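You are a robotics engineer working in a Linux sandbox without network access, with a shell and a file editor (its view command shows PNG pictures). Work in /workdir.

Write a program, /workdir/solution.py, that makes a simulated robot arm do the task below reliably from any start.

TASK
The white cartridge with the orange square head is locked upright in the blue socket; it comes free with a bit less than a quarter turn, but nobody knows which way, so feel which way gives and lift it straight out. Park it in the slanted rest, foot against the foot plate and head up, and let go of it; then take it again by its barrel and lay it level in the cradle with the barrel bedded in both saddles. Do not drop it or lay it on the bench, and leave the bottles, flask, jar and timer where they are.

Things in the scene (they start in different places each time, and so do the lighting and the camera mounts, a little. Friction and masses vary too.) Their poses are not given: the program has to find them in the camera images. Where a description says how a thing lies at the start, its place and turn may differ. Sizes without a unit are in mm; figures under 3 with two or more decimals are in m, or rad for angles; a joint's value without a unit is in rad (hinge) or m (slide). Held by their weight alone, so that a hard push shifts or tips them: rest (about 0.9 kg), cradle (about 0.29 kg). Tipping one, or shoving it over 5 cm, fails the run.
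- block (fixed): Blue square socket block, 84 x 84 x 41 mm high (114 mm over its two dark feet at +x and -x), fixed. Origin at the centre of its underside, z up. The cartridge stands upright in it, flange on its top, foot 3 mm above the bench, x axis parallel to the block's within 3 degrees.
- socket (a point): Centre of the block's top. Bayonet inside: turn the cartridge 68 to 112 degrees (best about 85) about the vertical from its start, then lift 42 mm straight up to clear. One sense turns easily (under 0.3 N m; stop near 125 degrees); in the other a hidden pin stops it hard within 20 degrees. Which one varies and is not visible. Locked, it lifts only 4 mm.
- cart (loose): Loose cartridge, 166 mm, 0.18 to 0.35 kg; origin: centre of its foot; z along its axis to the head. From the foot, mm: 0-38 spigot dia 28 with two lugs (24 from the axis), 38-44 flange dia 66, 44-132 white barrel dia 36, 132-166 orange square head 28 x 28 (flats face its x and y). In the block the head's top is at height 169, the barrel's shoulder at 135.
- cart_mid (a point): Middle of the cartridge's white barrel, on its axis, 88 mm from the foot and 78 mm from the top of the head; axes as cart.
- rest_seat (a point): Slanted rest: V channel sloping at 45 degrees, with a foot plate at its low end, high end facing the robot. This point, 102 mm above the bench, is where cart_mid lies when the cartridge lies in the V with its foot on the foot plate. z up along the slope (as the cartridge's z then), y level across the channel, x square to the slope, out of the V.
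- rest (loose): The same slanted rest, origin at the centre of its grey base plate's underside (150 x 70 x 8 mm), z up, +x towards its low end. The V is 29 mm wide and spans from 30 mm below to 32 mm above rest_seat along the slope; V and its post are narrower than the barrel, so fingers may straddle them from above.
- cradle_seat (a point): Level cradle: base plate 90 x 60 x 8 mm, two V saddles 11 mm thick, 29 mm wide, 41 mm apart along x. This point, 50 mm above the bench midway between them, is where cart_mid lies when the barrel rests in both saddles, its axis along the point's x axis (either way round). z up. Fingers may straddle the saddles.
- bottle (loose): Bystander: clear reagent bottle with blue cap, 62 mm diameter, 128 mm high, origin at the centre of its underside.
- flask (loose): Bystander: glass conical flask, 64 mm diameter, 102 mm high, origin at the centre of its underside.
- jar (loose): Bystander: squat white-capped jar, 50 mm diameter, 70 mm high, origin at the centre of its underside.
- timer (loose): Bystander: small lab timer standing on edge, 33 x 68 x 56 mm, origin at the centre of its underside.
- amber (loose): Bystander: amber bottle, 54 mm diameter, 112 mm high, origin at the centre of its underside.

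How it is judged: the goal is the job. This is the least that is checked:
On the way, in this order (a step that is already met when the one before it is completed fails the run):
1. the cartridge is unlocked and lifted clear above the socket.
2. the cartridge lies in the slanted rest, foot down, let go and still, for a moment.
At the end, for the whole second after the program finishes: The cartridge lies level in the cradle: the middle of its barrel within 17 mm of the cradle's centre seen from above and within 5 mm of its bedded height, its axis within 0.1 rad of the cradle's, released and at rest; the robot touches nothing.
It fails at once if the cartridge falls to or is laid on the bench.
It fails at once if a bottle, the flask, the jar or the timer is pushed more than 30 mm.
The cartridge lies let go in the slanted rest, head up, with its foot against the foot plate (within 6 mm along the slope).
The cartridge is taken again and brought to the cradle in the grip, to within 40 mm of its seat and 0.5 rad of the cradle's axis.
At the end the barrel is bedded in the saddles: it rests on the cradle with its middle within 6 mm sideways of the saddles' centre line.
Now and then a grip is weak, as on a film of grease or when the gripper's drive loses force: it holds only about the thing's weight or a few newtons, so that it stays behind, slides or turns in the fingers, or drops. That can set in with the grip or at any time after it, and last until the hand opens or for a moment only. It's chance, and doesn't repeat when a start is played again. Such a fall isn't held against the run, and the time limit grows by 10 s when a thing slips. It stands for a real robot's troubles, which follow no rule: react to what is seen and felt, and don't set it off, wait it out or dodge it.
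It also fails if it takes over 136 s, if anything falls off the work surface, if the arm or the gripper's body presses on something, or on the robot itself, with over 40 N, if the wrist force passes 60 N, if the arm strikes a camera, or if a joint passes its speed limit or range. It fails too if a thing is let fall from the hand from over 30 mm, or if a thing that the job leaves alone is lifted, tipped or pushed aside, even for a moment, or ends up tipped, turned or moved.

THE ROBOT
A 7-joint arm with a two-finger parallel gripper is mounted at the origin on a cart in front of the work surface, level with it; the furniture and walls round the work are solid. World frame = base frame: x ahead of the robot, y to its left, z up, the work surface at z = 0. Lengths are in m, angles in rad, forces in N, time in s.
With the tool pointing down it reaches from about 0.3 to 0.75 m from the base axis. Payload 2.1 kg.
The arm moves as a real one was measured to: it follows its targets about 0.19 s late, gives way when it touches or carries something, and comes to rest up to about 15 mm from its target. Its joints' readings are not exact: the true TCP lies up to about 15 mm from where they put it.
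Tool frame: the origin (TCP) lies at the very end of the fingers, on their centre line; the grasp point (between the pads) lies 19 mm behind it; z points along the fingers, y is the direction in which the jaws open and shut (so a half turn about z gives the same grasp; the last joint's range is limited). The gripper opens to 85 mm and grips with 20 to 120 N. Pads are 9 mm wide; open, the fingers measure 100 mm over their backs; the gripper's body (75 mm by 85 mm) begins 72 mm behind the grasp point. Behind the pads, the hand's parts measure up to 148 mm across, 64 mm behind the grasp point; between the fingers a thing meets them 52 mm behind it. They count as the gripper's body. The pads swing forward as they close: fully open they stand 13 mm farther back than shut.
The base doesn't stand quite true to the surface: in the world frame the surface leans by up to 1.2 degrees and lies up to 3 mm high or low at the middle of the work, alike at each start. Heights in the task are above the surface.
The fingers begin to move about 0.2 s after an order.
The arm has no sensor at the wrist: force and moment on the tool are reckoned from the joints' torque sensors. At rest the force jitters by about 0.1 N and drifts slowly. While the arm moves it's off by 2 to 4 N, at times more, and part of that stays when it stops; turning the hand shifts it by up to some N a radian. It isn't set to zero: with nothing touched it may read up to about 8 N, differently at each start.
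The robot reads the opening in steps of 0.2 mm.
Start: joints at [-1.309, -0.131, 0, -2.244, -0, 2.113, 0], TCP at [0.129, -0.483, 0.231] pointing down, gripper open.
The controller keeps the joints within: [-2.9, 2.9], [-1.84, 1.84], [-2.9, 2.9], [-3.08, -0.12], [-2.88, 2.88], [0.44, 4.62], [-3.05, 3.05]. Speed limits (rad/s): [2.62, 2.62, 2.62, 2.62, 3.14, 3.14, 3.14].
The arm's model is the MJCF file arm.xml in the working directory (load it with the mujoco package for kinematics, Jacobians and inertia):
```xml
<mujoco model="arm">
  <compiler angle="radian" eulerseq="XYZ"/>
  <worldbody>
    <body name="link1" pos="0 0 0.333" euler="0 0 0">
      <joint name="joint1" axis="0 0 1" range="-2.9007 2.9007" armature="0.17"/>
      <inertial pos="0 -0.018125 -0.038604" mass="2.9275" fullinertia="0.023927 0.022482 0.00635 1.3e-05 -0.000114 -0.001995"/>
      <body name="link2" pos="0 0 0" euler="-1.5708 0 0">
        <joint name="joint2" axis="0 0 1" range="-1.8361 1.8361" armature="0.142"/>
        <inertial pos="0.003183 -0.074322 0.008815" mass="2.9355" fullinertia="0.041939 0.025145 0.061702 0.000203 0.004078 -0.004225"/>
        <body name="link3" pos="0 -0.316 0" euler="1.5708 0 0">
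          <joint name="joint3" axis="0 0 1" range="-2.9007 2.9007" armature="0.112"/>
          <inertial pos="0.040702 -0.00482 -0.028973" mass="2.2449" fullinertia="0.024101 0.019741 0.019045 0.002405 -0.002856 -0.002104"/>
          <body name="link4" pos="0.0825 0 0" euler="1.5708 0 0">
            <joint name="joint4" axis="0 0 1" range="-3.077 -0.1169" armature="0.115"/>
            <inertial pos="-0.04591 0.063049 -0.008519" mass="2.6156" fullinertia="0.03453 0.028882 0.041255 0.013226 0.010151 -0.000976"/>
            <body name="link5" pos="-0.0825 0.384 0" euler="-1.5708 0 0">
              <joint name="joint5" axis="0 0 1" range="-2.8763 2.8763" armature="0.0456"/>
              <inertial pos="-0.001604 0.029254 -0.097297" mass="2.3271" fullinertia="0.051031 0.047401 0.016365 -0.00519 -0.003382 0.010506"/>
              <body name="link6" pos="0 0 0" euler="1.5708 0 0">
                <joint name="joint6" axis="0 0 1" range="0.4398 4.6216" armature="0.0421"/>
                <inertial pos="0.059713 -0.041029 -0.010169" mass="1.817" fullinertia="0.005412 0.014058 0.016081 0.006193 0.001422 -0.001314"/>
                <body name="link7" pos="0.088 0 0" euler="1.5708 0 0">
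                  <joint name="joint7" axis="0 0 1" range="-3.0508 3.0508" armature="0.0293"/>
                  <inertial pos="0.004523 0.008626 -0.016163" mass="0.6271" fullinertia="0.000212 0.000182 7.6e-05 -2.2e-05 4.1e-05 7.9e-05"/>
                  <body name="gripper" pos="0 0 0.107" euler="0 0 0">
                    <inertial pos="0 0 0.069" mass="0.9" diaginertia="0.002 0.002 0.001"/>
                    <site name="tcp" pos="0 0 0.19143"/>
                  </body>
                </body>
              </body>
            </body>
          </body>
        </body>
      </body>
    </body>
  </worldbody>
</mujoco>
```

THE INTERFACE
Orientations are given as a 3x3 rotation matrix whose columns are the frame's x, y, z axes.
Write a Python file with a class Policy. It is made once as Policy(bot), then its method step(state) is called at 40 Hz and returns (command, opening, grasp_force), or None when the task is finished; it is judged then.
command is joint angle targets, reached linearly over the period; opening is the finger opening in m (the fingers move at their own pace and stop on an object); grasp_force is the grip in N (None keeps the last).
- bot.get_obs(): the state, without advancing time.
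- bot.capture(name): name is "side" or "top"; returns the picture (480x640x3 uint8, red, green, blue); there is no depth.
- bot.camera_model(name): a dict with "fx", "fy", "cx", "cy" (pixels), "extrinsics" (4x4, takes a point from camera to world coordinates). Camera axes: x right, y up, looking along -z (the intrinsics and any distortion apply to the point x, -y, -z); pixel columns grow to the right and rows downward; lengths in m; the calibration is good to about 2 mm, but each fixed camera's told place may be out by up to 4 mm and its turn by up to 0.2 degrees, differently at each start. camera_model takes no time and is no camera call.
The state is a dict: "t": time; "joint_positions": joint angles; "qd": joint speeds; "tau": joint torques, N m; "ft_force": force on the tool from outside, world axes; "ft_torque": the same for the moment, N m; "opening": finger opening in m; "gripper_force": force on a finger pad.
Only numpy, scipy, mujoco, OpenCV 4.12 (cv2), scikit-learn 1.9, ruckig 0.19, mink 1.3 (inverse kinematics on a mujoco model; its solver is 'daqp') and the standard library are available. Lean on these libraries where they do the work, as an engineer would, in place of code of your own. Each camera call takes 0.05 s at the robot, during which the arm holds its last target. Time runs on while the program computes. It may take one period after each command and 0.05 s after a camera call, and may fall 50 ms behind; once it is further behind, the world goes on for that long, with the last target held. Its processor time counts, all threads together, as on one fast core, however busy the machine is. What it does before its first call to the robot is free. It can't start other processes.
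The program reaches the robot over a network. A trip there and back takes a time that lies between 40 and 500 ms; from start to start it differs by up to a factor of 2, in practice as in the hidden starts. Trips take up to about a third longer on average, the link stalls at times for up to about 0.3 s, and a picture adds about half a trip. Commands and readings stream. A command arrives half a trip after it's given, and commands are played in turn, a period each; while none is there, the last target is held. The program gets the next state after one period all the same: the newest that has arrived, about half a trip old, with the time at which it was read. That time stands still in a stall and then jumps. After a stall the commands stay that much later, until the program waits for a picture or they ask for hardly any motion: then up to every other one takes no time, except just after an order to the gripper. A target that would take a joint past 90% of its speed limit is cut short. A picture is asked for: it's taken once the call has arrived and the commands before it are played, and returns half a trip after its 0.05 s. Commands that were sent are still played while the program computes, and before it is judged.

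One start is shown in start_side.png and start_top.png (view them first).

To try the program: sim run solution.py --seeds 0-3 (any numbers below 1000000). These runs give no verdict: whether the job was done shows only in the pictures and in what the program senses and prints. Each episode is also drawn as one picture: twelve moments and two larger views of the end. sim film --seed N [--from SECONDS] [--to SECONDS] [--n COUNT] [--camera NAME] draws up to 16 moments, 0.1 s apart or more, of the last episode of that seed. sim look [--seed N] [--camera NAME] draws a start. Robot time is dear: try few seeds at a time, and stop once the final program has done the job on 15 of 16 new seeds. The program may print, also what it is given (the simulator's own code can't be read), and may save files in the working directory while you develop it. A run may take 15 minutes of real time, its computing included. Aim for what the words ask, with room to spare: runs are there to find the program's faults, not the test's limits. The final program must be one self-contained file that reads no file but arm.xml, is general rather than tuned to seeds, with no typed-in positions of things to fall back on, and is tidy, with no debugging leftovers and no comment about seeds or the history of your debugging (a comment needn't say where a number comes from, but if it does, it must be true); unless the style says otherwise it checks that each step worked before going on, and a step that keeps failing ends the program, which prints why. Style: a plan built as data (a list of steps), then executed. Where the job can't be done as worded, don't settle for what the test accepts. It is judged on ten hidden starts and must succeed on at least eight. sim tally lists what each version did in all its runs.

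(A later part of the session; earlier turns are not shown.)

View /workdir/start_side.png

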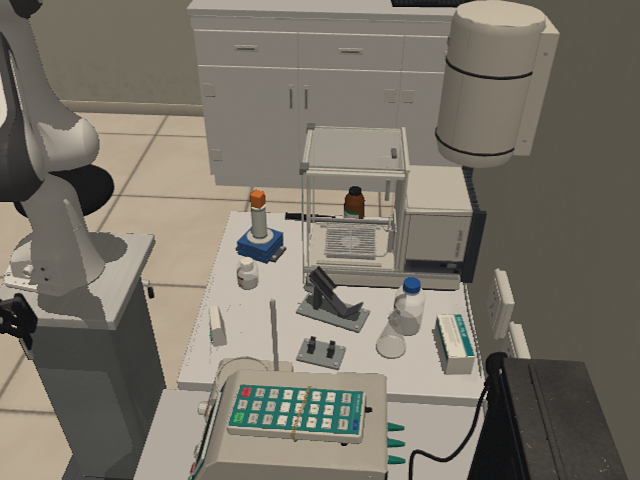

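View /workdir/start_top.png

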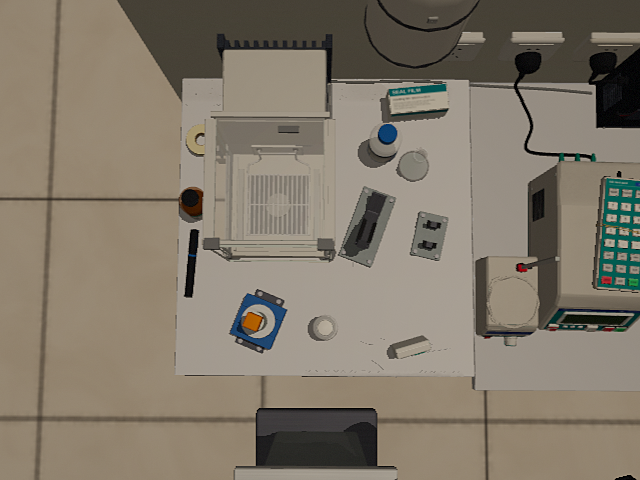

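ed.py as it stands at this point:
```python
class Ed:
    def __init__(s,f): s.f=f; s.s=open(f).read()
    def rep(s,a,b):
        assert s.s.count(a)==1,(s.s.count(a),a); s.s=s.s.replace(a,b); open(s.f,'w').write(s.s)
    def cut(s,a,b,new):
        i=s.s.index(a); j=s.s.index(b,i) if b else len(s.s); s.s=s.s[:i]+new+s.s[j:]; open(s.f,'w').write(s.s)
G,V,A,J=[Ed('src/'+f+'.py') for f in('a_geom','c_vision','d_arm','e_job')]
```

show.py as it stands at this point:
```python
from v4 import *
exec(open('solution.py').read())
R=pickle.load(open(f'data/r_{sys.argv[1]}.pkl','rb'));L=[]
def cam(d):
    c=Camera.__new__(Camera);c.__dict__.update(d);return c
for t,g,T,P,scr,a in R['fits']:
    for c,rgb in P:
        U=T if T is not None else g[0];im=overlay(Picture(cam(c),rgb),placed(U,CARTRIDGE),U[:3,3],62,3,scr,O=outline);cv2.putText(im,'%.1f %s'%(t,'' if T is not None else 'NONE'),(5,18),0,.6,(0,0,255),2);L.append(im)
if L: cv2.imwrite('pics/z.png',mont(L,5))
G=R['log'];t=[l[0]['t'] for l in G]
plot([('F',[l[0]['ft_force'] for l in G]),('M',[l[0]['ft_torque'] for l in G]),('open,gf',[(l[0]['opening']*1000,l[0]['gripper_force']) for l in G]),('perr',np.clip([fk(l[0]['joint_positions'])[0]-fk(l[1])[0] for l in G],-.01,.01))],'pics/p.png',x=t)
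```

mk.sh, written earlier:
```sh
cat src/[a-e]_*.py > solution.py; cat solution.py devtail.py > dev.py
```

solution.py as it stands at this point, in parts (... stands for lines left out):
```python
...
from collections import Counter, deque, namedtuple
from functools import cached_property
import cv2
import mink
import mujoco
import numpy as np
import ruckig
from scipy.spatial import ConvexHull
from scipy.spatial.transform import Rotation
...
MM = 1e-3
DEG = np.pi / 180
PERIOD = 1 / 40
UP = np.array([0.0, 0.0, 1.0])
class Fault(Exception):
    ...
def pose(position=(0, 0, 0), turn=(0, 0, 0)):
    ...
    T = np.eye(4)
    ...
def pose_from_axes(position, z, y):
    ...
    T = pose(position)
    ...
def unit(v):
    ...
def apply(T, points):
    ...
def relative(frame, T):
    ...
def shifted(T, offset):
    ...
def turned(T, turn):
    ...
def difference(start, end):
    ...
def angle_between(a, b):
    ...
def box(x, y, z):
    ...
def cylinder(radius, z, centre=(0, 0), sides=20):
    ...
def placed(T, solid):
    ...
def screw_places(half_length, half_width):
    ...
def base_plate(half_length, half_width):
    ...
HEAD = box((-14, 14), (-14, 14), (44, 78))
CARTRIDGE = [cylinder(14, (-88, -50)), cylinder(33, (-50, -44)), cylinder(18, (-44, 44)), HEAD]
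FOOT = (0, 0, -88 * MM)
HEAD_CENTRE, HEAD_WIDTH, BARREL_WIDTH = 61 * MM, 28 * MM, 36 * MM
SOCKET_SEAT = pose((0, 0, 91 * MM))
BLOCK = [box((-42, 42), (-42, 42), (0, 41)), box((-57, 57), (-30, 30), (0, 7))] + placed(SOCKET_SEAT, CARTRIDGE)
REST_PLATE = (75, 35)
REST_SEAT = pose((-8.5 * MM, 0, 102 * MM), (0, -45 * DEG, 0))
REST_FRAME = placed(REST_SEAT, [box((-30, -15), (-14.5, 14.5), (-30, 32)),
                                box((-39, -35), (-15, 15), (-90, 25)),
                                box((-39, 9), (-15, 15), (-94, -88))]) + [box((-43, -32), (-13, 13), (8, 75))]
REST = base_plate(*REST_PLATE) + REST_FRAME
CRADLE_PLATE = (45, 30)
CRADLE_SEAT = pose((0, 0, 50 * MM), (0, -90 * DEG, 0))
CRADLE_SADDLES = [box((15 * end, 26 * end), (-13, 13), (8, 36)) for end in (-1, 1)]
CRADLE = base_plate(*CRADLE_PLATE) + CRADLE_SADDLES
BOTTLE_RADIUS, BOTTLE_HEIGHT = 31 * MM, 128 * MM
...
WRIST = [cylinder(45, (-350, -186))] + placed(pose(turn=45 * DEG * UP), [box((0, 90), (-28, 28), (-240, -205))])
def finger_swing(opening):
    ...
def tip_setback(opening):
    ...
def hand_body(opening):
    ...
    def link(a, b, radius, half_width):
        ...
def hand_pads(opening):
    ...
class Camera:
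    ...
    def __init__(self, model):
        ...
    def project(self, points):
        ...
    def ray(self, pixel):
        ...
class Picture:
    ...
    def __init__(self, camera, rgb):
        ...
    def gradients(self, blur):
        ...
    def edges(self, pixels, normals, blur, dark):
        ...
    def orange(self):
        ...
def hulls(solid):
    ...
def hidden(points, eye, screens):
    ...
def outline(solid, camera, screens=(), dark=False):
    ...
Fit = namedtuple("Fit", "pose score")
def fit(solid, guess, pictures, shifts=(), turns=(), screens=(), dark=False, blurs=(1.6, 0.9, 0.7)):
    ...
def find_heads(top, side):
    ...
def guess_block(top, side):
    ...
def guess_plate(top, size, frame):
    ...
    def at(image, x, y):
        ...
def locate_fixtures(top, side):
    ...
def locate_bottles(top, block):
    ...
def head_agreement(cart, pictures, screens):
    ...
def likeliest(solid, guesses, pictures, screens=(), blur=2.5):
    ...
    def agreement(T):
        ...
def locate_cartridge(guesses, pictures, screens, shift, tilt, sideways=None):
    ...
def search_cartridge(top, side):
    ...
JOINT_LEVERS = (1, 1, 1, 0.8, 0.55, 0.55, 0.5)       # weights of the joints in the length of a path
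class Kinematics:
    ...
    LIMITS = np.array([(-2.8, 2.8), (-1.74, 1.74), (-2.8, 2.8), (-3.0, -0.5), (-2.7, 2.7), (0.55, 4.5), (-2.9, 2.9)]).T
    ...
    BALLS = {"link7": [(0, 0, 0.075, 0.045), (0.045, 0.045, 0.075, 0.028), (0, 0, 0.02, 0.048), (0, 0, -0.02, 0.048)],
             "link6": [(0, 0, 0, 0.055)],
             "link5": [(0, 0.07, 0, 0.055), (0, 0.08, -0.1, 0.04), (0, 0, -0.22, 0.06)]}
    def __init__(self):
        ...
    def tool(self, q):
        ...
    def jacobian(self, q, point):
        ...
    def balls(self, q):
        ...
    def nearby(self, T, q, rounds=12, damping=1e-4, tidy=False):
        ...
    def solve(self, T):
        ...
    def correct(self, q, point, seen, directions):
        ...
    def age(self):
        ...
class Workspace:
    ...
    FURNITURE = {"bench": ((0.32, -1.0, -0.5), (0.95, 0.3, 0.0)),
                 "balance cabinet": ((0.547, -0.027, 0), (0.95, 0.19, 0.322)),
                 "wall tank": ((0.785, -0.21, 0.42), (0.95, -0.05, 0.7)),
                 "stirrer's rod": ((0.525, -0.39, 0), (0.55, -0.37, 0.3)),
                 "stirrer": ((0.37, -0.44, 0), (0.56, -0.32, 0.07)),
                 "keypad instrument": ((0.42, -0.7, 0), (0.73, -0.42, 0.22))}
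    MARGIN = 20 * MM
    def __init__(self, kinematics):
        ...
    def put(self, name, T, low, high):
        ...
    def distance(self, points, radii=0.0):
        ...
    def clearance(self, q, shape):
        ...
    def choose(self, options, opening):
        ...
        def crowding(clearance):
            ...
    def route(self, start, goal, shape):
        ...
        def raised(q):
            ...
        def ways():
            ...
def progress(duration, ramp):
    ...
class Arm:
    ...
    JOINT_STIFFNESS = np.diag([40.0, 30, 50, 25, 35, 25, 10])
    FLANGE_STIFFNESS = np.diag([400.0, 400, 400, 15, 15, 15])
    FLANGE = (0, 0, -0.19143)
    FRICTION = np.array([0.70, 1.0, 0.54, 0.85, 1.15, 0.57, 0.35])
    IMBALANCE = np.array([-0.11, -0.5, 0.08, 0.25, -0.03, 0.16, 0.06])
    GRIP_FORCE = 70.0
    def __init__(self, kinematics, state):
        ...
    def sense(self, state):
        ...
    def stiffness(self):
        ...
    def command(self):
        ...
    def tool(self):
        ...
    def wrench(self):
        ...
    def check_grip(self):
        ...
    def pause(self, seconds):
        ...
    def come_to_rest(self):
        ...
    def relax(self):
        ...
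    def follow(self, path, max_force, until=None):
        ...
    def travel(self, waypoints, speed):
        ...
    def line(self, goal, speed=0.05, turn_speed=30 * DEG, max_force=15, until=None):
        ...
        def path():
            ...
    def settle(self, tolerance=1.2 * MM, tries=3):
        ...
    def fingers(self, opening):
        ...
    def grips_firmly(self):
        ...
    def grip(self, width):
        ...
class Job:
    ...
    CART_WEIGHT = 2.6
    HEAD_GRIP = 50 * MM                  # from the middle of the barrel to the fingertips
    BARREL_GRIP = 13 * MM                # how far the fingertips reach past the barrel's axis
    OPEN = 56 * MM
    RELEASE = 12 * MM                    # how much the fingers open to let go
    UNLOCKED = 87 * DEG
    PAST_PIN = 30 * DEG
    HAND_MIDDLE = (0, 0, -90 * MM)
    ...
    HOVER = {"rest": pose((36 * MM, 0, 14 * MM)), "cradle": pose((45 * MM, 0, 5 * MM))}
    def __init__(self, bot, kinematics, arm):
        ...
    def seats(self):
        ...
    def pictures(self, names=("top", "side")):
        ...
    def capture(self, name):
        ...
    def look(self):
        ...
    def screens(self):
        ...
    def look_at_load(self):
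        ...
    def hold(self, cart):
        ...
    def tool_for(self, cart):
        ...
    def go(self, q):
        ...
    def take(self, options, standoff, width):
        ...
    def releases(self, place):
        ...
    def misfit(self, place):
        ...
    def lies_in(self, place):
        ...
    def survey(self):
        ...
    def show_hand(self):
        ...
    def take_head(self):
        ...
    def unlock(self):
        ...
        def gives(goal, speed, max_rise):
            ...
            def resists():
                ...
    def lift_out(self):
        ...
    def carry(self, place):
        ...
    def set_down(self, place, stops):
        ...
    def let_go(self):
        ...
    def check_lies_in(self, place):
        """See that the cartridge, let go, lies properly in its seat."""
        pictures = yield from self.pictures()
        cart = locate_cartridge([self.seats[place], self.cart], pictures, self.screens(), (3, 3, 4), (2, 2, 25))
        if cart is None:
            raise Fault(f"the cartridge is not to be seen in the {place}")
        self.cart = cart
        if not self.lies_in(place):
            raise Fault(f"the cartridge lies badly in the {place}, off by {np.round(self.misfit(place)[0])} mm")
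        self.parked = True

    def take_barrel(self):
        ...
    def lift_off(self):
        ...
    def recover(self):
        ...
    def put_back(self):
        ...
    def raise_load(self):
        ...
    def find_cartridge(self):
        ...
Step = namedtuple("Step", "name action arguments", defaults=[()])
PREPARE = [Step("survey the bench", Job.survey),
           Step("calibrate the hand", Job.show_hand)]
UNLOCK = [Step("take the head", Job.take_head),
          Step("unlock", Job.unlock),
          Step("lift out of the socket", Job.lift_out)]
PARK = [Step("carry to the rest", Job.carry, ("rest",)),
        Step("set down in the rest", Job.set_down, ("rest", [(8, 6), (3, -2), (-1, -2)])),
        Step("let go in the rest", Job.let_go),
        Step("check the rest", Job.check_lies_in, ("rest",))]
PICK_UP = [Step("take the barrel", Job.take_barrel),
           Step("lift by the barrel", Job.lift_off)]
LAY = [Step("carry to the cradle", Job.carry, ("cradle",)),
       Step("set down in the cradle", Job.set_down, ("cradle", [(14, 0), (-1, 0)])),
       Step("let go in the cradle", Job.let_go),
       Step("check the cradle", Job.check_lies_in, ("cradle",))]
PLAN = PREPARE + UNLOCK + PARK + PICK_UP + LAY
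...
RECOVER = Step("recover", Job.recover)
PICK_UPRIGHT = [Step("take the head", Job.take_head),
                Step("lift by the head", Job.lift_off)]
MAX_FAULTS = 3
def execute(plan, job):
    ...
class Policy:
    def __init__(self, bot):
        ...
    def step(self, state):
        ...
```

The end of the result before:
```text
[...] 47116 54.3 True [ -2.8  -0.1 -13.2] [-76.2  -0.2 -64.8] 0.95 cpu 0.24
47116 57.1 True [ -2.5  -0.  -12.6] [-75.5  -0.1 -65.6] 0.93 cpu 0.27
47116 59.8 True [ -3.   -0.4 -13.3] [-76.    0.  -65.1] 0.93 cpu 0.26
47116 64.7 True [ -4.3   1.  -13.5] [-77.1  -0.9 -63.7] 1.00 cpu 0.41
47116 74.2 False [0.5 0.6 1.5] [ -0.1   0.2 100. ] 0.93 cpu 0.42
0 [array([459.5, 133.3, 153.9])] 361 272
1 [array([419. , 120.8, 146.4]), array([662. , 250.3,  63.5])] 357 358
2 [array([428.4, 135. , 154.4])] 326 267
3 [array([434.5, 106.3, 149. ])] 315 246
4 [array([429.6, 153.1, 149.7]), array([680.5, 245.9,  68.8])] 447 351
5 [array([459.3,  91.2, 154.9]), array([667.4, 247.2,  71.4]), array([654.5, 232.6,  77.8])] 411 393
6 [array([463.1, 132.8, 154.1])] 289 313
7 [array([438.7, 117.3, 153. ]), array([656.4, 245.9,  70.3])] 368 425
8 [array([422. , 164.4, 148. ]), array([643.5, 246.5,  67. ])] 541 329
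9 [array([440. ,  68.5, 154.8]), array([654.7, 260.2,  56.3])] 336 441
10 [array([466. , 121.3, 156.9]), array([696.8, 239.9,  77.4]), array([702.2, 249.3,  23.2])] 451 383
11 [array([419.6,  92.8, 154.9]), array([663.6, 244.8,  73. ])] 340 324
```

```bash
cd /workdir; python - <<'E'
from ed import *
J.rep("(3, 3, 4), (2, 2, 25))","(3, 3, 4), (2, 2))")
E
sh mk.sh; time sim run dev.py --seeds 0-3; for k in 48069 48292 46763 48308; do echo == $k; grep -E "fit hand|held|>>>|choose|route|misfit" data/r_$k.txt | sed 's/\[0. 0. 0.\]//'; done; python show.py 48292
```

View /workdir/pics/z.png

```text
seed 0: ran (112.47 s, 3.53 s of it while the program computed)
  peaks (forces smoothed over 0.04 s; joint_speed as a share of its limit): {'wrist_N': 10.5, 'joint_speed': 0.4}
  printed:
       misfit rest [ 1.4  0.8 -0.8] 0.4 deg setback 6
    56.8 s, take the barrel: bad grip: the fingers are 0 mm apart, not 36 mm
    76.8 s, recover: the cartridge is nowhere to be seen
    93.8 s, recover: the cartridge is nowhere to be seen
    110.7 s, recover: the cartridge is nowhere to be seen
    giving up: 'recover' has failed 3 times
    key 48069
seed 1: ran (73.93 s, 5.54 s of it while the program computed)
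  peaks (forces smoothed over 0.04 s; joint_speed as a share of its limit): {'wrist_N': 6.49, 'joint_speed': 0.36}
  printed:
       misfit rest [2.3 0.2 0.2] 0.8 deg setback 7
       misfit cradle [-0.7  0.   1.4] 2.6 deg setback 7
    done: the cartridge lies in the cradle
    key 48292
seed 2: ran (83.52 s, 6.84 s of it while the program computed)
  peaks (forces smoothed over 0.04 s; joint_speed as a share of its limit): {'wrist_N': 9.44, 'joint_speed': 0.39}
  printed:
    41.7 s, set down in the rest: the cartridge does not go down into the rest
       misfit rest [ 2.5 -0.1 -0.1] 0.2 deg setback 6
       misfit cradle [2.1 2.3 0.3] 2.0 deg setback 6
    done: the cartridge lies in the cradle
    key 46763
seed 3: ran (69.91 s, 3.8 s of it while the program computed)
  peaks (forces smoothed over 0.04 s; joint_speed as a share of its limit): {'wrist_N': 4.87, 'joint_speed': 0.38}
  printed:
       misfit rest [ 2.1 -0.9  0.1] 1.4 deg setback 6
       misfit cradle [1.8 1.2 1.3] 0.2 deg setback 6
    done: the cartridge lies in the cradle
    key 48308
seed 0 drawn, picture: /workdir/pics/film_25_0.png
seed 1 drawn, picture: /workdir/pics/film_25_1.png
seed 2 drawn, picture: /workdir/pics/film_25_2.png
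seed 3 drawn, picture: /workdir/pics/film_25_3.png
4 run
== 48069
   1.5    choose 0.10 -0.27 -0.29 -2.76 0.48 3.07 -0.67 z [ 55.2   0.  -83.4] clear 64
   1.5    route clear 52
   7.4    fit hand 1 [-0.1 -0.  -0. ]  0.62
   7.4    fit hand 1 [-0.7 -3.  -3.8]  0.59
   8.0    choose 0.28 -0.07 0.00 -2.42 -0.00 2.35 0.77 z [  -0.   -0. -100.] clear 44
   8.0    route clear 44
  12.4    fit hand 1 [ 2.   0.3 -0. ]  0.61
  18.4    held [ 1.2 -0.  50.6] [  -0.1    0.  -100. ] open 25.5 F 70 twist 0
  25.7    held [ 1.2 -0.  50.6] [  -0.1    0.  -100. ] open 25.5 F 71 twist 87
  28.0    fit hand 1 [-0.   0.1  0.2]  0.58
  29.5    held [ 1.3  0.  45.5] [  -0.1    0.2 -100. ] open 25.5 F 70 twist 87
  29.5    choose -0.14 0.25 -0.05 -2.53 0.15 3.57 1.46 z [ 67.7 -19.9 -70.8] clear 58
  29.5    route clear 24
  35.1    fit hand 1 [-3.   0.3 -0.4]  0.57
  35.1    fit hand 1 [ 0.8 -1.  -1.2]  0.59
  36.2    held [ 4.   0.3 49.3] [  -2.1   -0.1 -100. ] open 25.5 F 70 twist 87
  40.3    held [ 4.   0.3 49.3] [  -2.1   -0.1 -100. ] open 25.5 F 71 twist 87
  40.3    misfit rest [ 2.8 -0.1 -0.6] 0.2 deg setback 6
  44.2 >>>    misfit rest [ 1.4  0.8 -0.8] 0.4 deg setback 6
  44.2    choose -0.24 0.63 0.00 -1.52 0.00 2.06 0.05 z [ -8.8   2.7 -99.6] clear 33
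  44.2    route clear 44
  48.2    fit hand 1 [3.7 2.2 2.7]  0.64
  56.8 >>> 56.8 s, take the barrel: bad grip: the fingers are 0 mm apart, not 36 mm
  59.9    route clear 45
  76.8 >>> 76.8 s, recover: the cartridge is nowhere to be seen
  78.8    route clear 244
  93.8 >>> 93.8 s, recover: the cartridge is nowhere to be seen
  95.9    route clear 244
 110.7 >>> 110.7 s, recover: the cartridge is nowhere to be seen
 110.7 >>> giving up: 'recover' has failed 3 times
== 48292
   1.5    choose 0.10 -0.32 -0.27 -2.82 0.34 3.09 -0.51 z [ 55.2   0.  -83.4] clear 62
   1.5    route clear 52
   7.2    fit hand 1 [-5.   3.4 -0.3]  0.66
   7.2    fit hand 1 [-0.5 -1.2 -1.5]  0.68
   7.9    choose 0.27 -0.20 -0.00 -2.56 -0.00 2.37 -0.17 z [   0.   -0. -100.] clear 55
   7.9    route clear 57
  10.3    fit hand 1 [1.3 1.8 2.4]  0.65
  15.0    held [-0.1 -0.7 51.3] [   0.2    0.1 -100. ] open 25.5 F 70 twist 0
  27.2    held [-0.1 -0.7 51.3] [   0.2    0.1 -100. ] open 25.5 F 70 twist -87
  29.4    fit hand 1 [-0.3 -0.5 -0.7]  0.63
  30.9    held [-0.2  0.3 47.1] [   0.2    0.  -100. ] open 25.5 F 70 twist -87
  30.9    choose -0.56 0.24 0.07 -2.57 -0.26 3.60 -1.42 z [ 67.3 -21.9 -70.7] clear 106
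  30.9    route clear 32
  36.8    fit hand 1 [-2.4  1.9 -0.6]  0.65
  36.8    fit hand 1 [ 1.8 -1.3 -1.5]  0.72
  37.5    held [-0.1 -0.2 50.9] [   0.3    0.1 -100. ] open 25.5 F 70 twist -87
  41.4    held [-0.1 -0.2 50.9] [   0.3    0.1 -100. ] open 25.5 F 70 twist -87
  41.4    misfit rest [ 2.8  0.6 -1. ] 0.2 deg setback 7
  45.0 >>>    misfit rest [2.3 0.2 0.2] 0.8 deg setback 7
  45.0    choose -0.39 0.59 -0.00 -1.58 -0.01 2.08 -0.06 z [ -9.3   3.2 -99.5] clear 63
  45.0    route clear 67
  48.8    fit hand 1 [4.4 0.5 0.3]  0.57
  52.2    held [ -4.1  -0.8 -15.7] [-76.4   0.1 -64.5] open 32.7 F 71 twist -87
  54.5    fit hand 1 [-0.2  1.1  1.1]  0.58
  54.5    held [ -1.8   0.1 -14.2] [-77.2   0.1 -63.6] open 32.7 F 71 twist -87
  54.5    choose -1.08 0.85 0.69 -2.23 -0.73 3.51 0.45 z [ 70.9  28.2 -64.7] clear 19
  54.5    route clear 17
  61.9    fit hand 1 [-1.1 -1.2 -0.1]  0.58
  61.9    fit hand 1 [ 0.1 -0.1 -0.1]  0.62
  63.5    held [ -3.5   0.4 -16.1] [-79.3   0.3 -60.9] open 32.7 F 71 twist -87
  68.2    held [ -3.5   0.4 -16.1] [-79.3   0.3 -60.9] open 32.7 F 71 twist -87
  68.2    misfit cradle [-1.2 -0.3  0.3] 0.1 deg setback 7
  71.8 >>>    misfit cradle [-0.7  0.   1.4] 2.6 deg setback 7
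  71.8 >>> done: the cartridge lies in the cradle
== 46763
   1.4    choose 0.11 -0.27 -0.28 -2.77 0.42 3.08 -0.59 z [ 55.2   0.  -83.4] clear 53
   1.4    route clear 43
   7.0    fit hand 1 [-0.4  0.2 -0. ]  0.64
   7.0    fit hand 1 [ 0.2 -3.1 -4. ]  0.65
   7.6    choose 0.30 -0.16 0.00 -2.52 -0.00 2.37 0.71 z [  -0.   -0. -100.] clear 75
   7.6    route clear 49
  10.3    fit hand 1 [0.4 0.7 1. ]  0.66
  13.8    held [-0.6 -0.3 49.3] [   0.2    0.2 -100. ] open 25.7 F 71 twist 0
  26.2    held [-0.6 -0.3 49.3] [   0.2    0.2 -100. ] open 25.7 F 69 twist -87
  28.3    fit hand 1 [-0.2 -0.1 -0.1]  0.63
  30.0    held [-0.5  0.6 47.1] [   0.3   -0.4 -100. ] open 25.7 F 69 twist -87
  30.0    choose -0.05 0.19 -0.05 -2.64 0.22 3.63 1.49 z [ 68.7 -17.8 -70.4] clear 38
  30.0    route clear 31
  35.1    fit hand 1 [-2.5 -0.2 -0.3]  0.65
  35.1    fit hand 1 [ 0.4 -0.7 -0.9]  0.59
  36.0    held [ 1.8 -0.  47.6] [  -1.     0.1 -100. ] open 25.7 F 69 twist -87
  41.7 >>> 41.7 s, set down in the rest: the cartridge does not go down into the rest
  44.6    fit hand 1 [-0.4 -0.  -0. ]  0.64
  44.6    fit hand 1 [1.4 0.1 0. ]  0.59
  44.6    held [ 2.4  0.1 46.8] [  -0.5   -0.3 -100. ] open 25.7 F 70 twist -87
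  44.6    choose -0.06 0.19 -0.04 -2.64 0.19 3.62 1.45 z [ 68.8 -17.  -70.5] clear 37
  44.6    route clear 30
  48.2    fit hand 1 [-0.7  0.  -0.1]  0.61
  48.2    fit hand 1 [ 1.  -0.5 -0.6]  0.58
  49.1    held [ 2.1 -0.1 46.9] [  -1.2   -0.1 -100. ] open 25.7 F 70 twist -87
  53.7    held [ 2.1 -0.1 46.9] [  -1.2   -0.1 -100. ] open 25.7 F 70 twist -87
  53.7    misfit rest [ 1.7 -0.1 -0.1] 0.2 deg setback 6
  57.3 >>>    misfit rest [ 2.5 -0.1 -0.1] 0.2 deg setback 6
  57.3    choose -0.19 0.51 0.00 -1.71 0.00 2.14 0.06 z [ -8.3   2.1 -99.6] clear 18
  57.3    route clear 25
  61.2    fit hand 1 [3.4 2.2 2.7]  0.68
  64.8    held [ -3.1  -0.7 -14.9] [-76.4   0.4 -64.5] open 32.9 F 70 twist -87
  67.0    fit hand 1 [-0.   0.5  0.6]  0.65
  67.0    held [  1.5   0.  -14.7] [-77.3   0.2 -63.5] open 32.9 F 70 twist -87
  67.0    choose -1.03 0.71 0.58 -2.13 -0.28 3.33 -0.36 z [ 63.5   0.3 -77.2] clear 42
  67.0    route clear 29
  72.8    fit hand 1 [-0.2 -0.7  0.1]  0.65
  72.8    fit hand 1 [-0.2 -0.3 -0.3]  0.59
  74.0    held [  2.   -0.3 -15.8] [-80.8   0.4 -59. ] open 32.9 F 70 twist -87
  77.7    held [  2.   -0.3 -15.8] [-80.8   0.4 -59. ] open 32.9 F 70 twist -87
  77.7    misfit cradle [ 3.5 -1.2 -0.1] 0.2 deg setback 6
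  81.2 >>>    misfit cradle [2.1 2.3 0.3] 2.0 deg setback 6
  81.2 >>> done: the cartridge lies in the cradle
== 48308
   1.4    choose 0.09 -0.29 -0.31 -2.78 0.48 3.06 -0.70 z [ 55.2   0.  -83.4] clear 77
   1.4    route clear 66
   7.0    fit hand 1 [-2.9 -3.8  0.3]  0.59
   7.0    fit hand 1 [ 0.7 -2.7 -3.6]  0.59
   7.5    choose 0.24 -0.17 0.00 -2.53 -0.00 2.37 0.16 z [   0.   -0. -100.] clear 50
   7.5    route clear 79
  10.0    fit hand 1 [0.2 0.9 1.4]  0.60
  13.6    held [-1.3 -0.8 49.6] [   0.3    0.2 -100. ] open 25.7 F 70 twist 0
  25.7    held [-1.3 -0.8 49.6] [   0.3    0.2 -100. ] open 25.7 F 70 twist -87
  27.9    fit hand 1 [-0.4 -1.4 -2.1]  0.61
  29.3    held [-1.3  0.3 47. ] [   0.2   -0.1 -100. ] open 25.7 F 70 twist -87
  29.3    choose -0.34 0.21 0.06 -2.59 -0.24 3.60 -1.47 z [ 70.1  -8.5 -70.8] clear 42
  29.3    route clear 33
  35.1    fit hand 1 [-1.3  1.6 -0.3]  0.57
  35.1    fit hand 1 [ 0.9 -0.6 -0.7]  0.61
  35.9    held [ 2.2  0.2 46.4] [   1.4    0.1 -100. ] open 25.7 F 70 twist -87
  41.1    held [ 2.2  0.2 46.4] [   1.4    0.1 -100. ] open 25.7 F 70 twist -87
  41.1    misfit rest [ 1.7 -0.  -0.7] 0.2 deg setback 6
  44.6 >>>    misfit rest [ 2.1 -0.9  0.1] 1.4 deg setback 6
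  44.6    choose -0.19 0.55 0.00 -1.65 -0.01 2.12 -0.04 z [ -8.4   1.3 -99.6] clear 20
  44.6    route clear 38
  48.2    fit hand 1 [1.8 2.5 3.1]  0.63
  51.6    held [ -3.   -0.5 -15.1] [-76.4   0.2 -64.5] open 32.7 F 71 twist -87
  53.9    fit hand 1 [-0.1  0.8  0.9]  0.58
  53.9    held [ -3.1  -0.  -15.2] [-76.  -0. -65.] open 32.7 F 71 twist -87
  53.9    choose -0.47 0.55 0.03 -2.30 -0.06 3.57 -0.16 z [ 60.4 -25.1 -75.6] clear 20
  53.9    route clear 34
  58.5    fit hand 1 [-1.2 -0.  -0.1]  0.58
  58.5    fit hand 1 [-1.1 -0.7 -0.6]  0.60
  59.5    held [ -1.1  -0.  -15.9] [-76.5   0.4 -64.4] open 32.7 F 71 twist -87
  64.5    held [ -1.1  -0.  -15.9] [-76.5   0.4 -64.4] open 32.7 F 71 twist -87
  64.5    misfit cradle [2.1 0.2 0. ] 0.2 deg setback 6
  68.1 >>>    misfit cradle [1.8 1.2 1.3] 0.2 deg setback 6
  68.1 >>> done: the cartridge lies in the cradle

real	4m35.283s
user	0m0.029s
sys	0m0.026s
```

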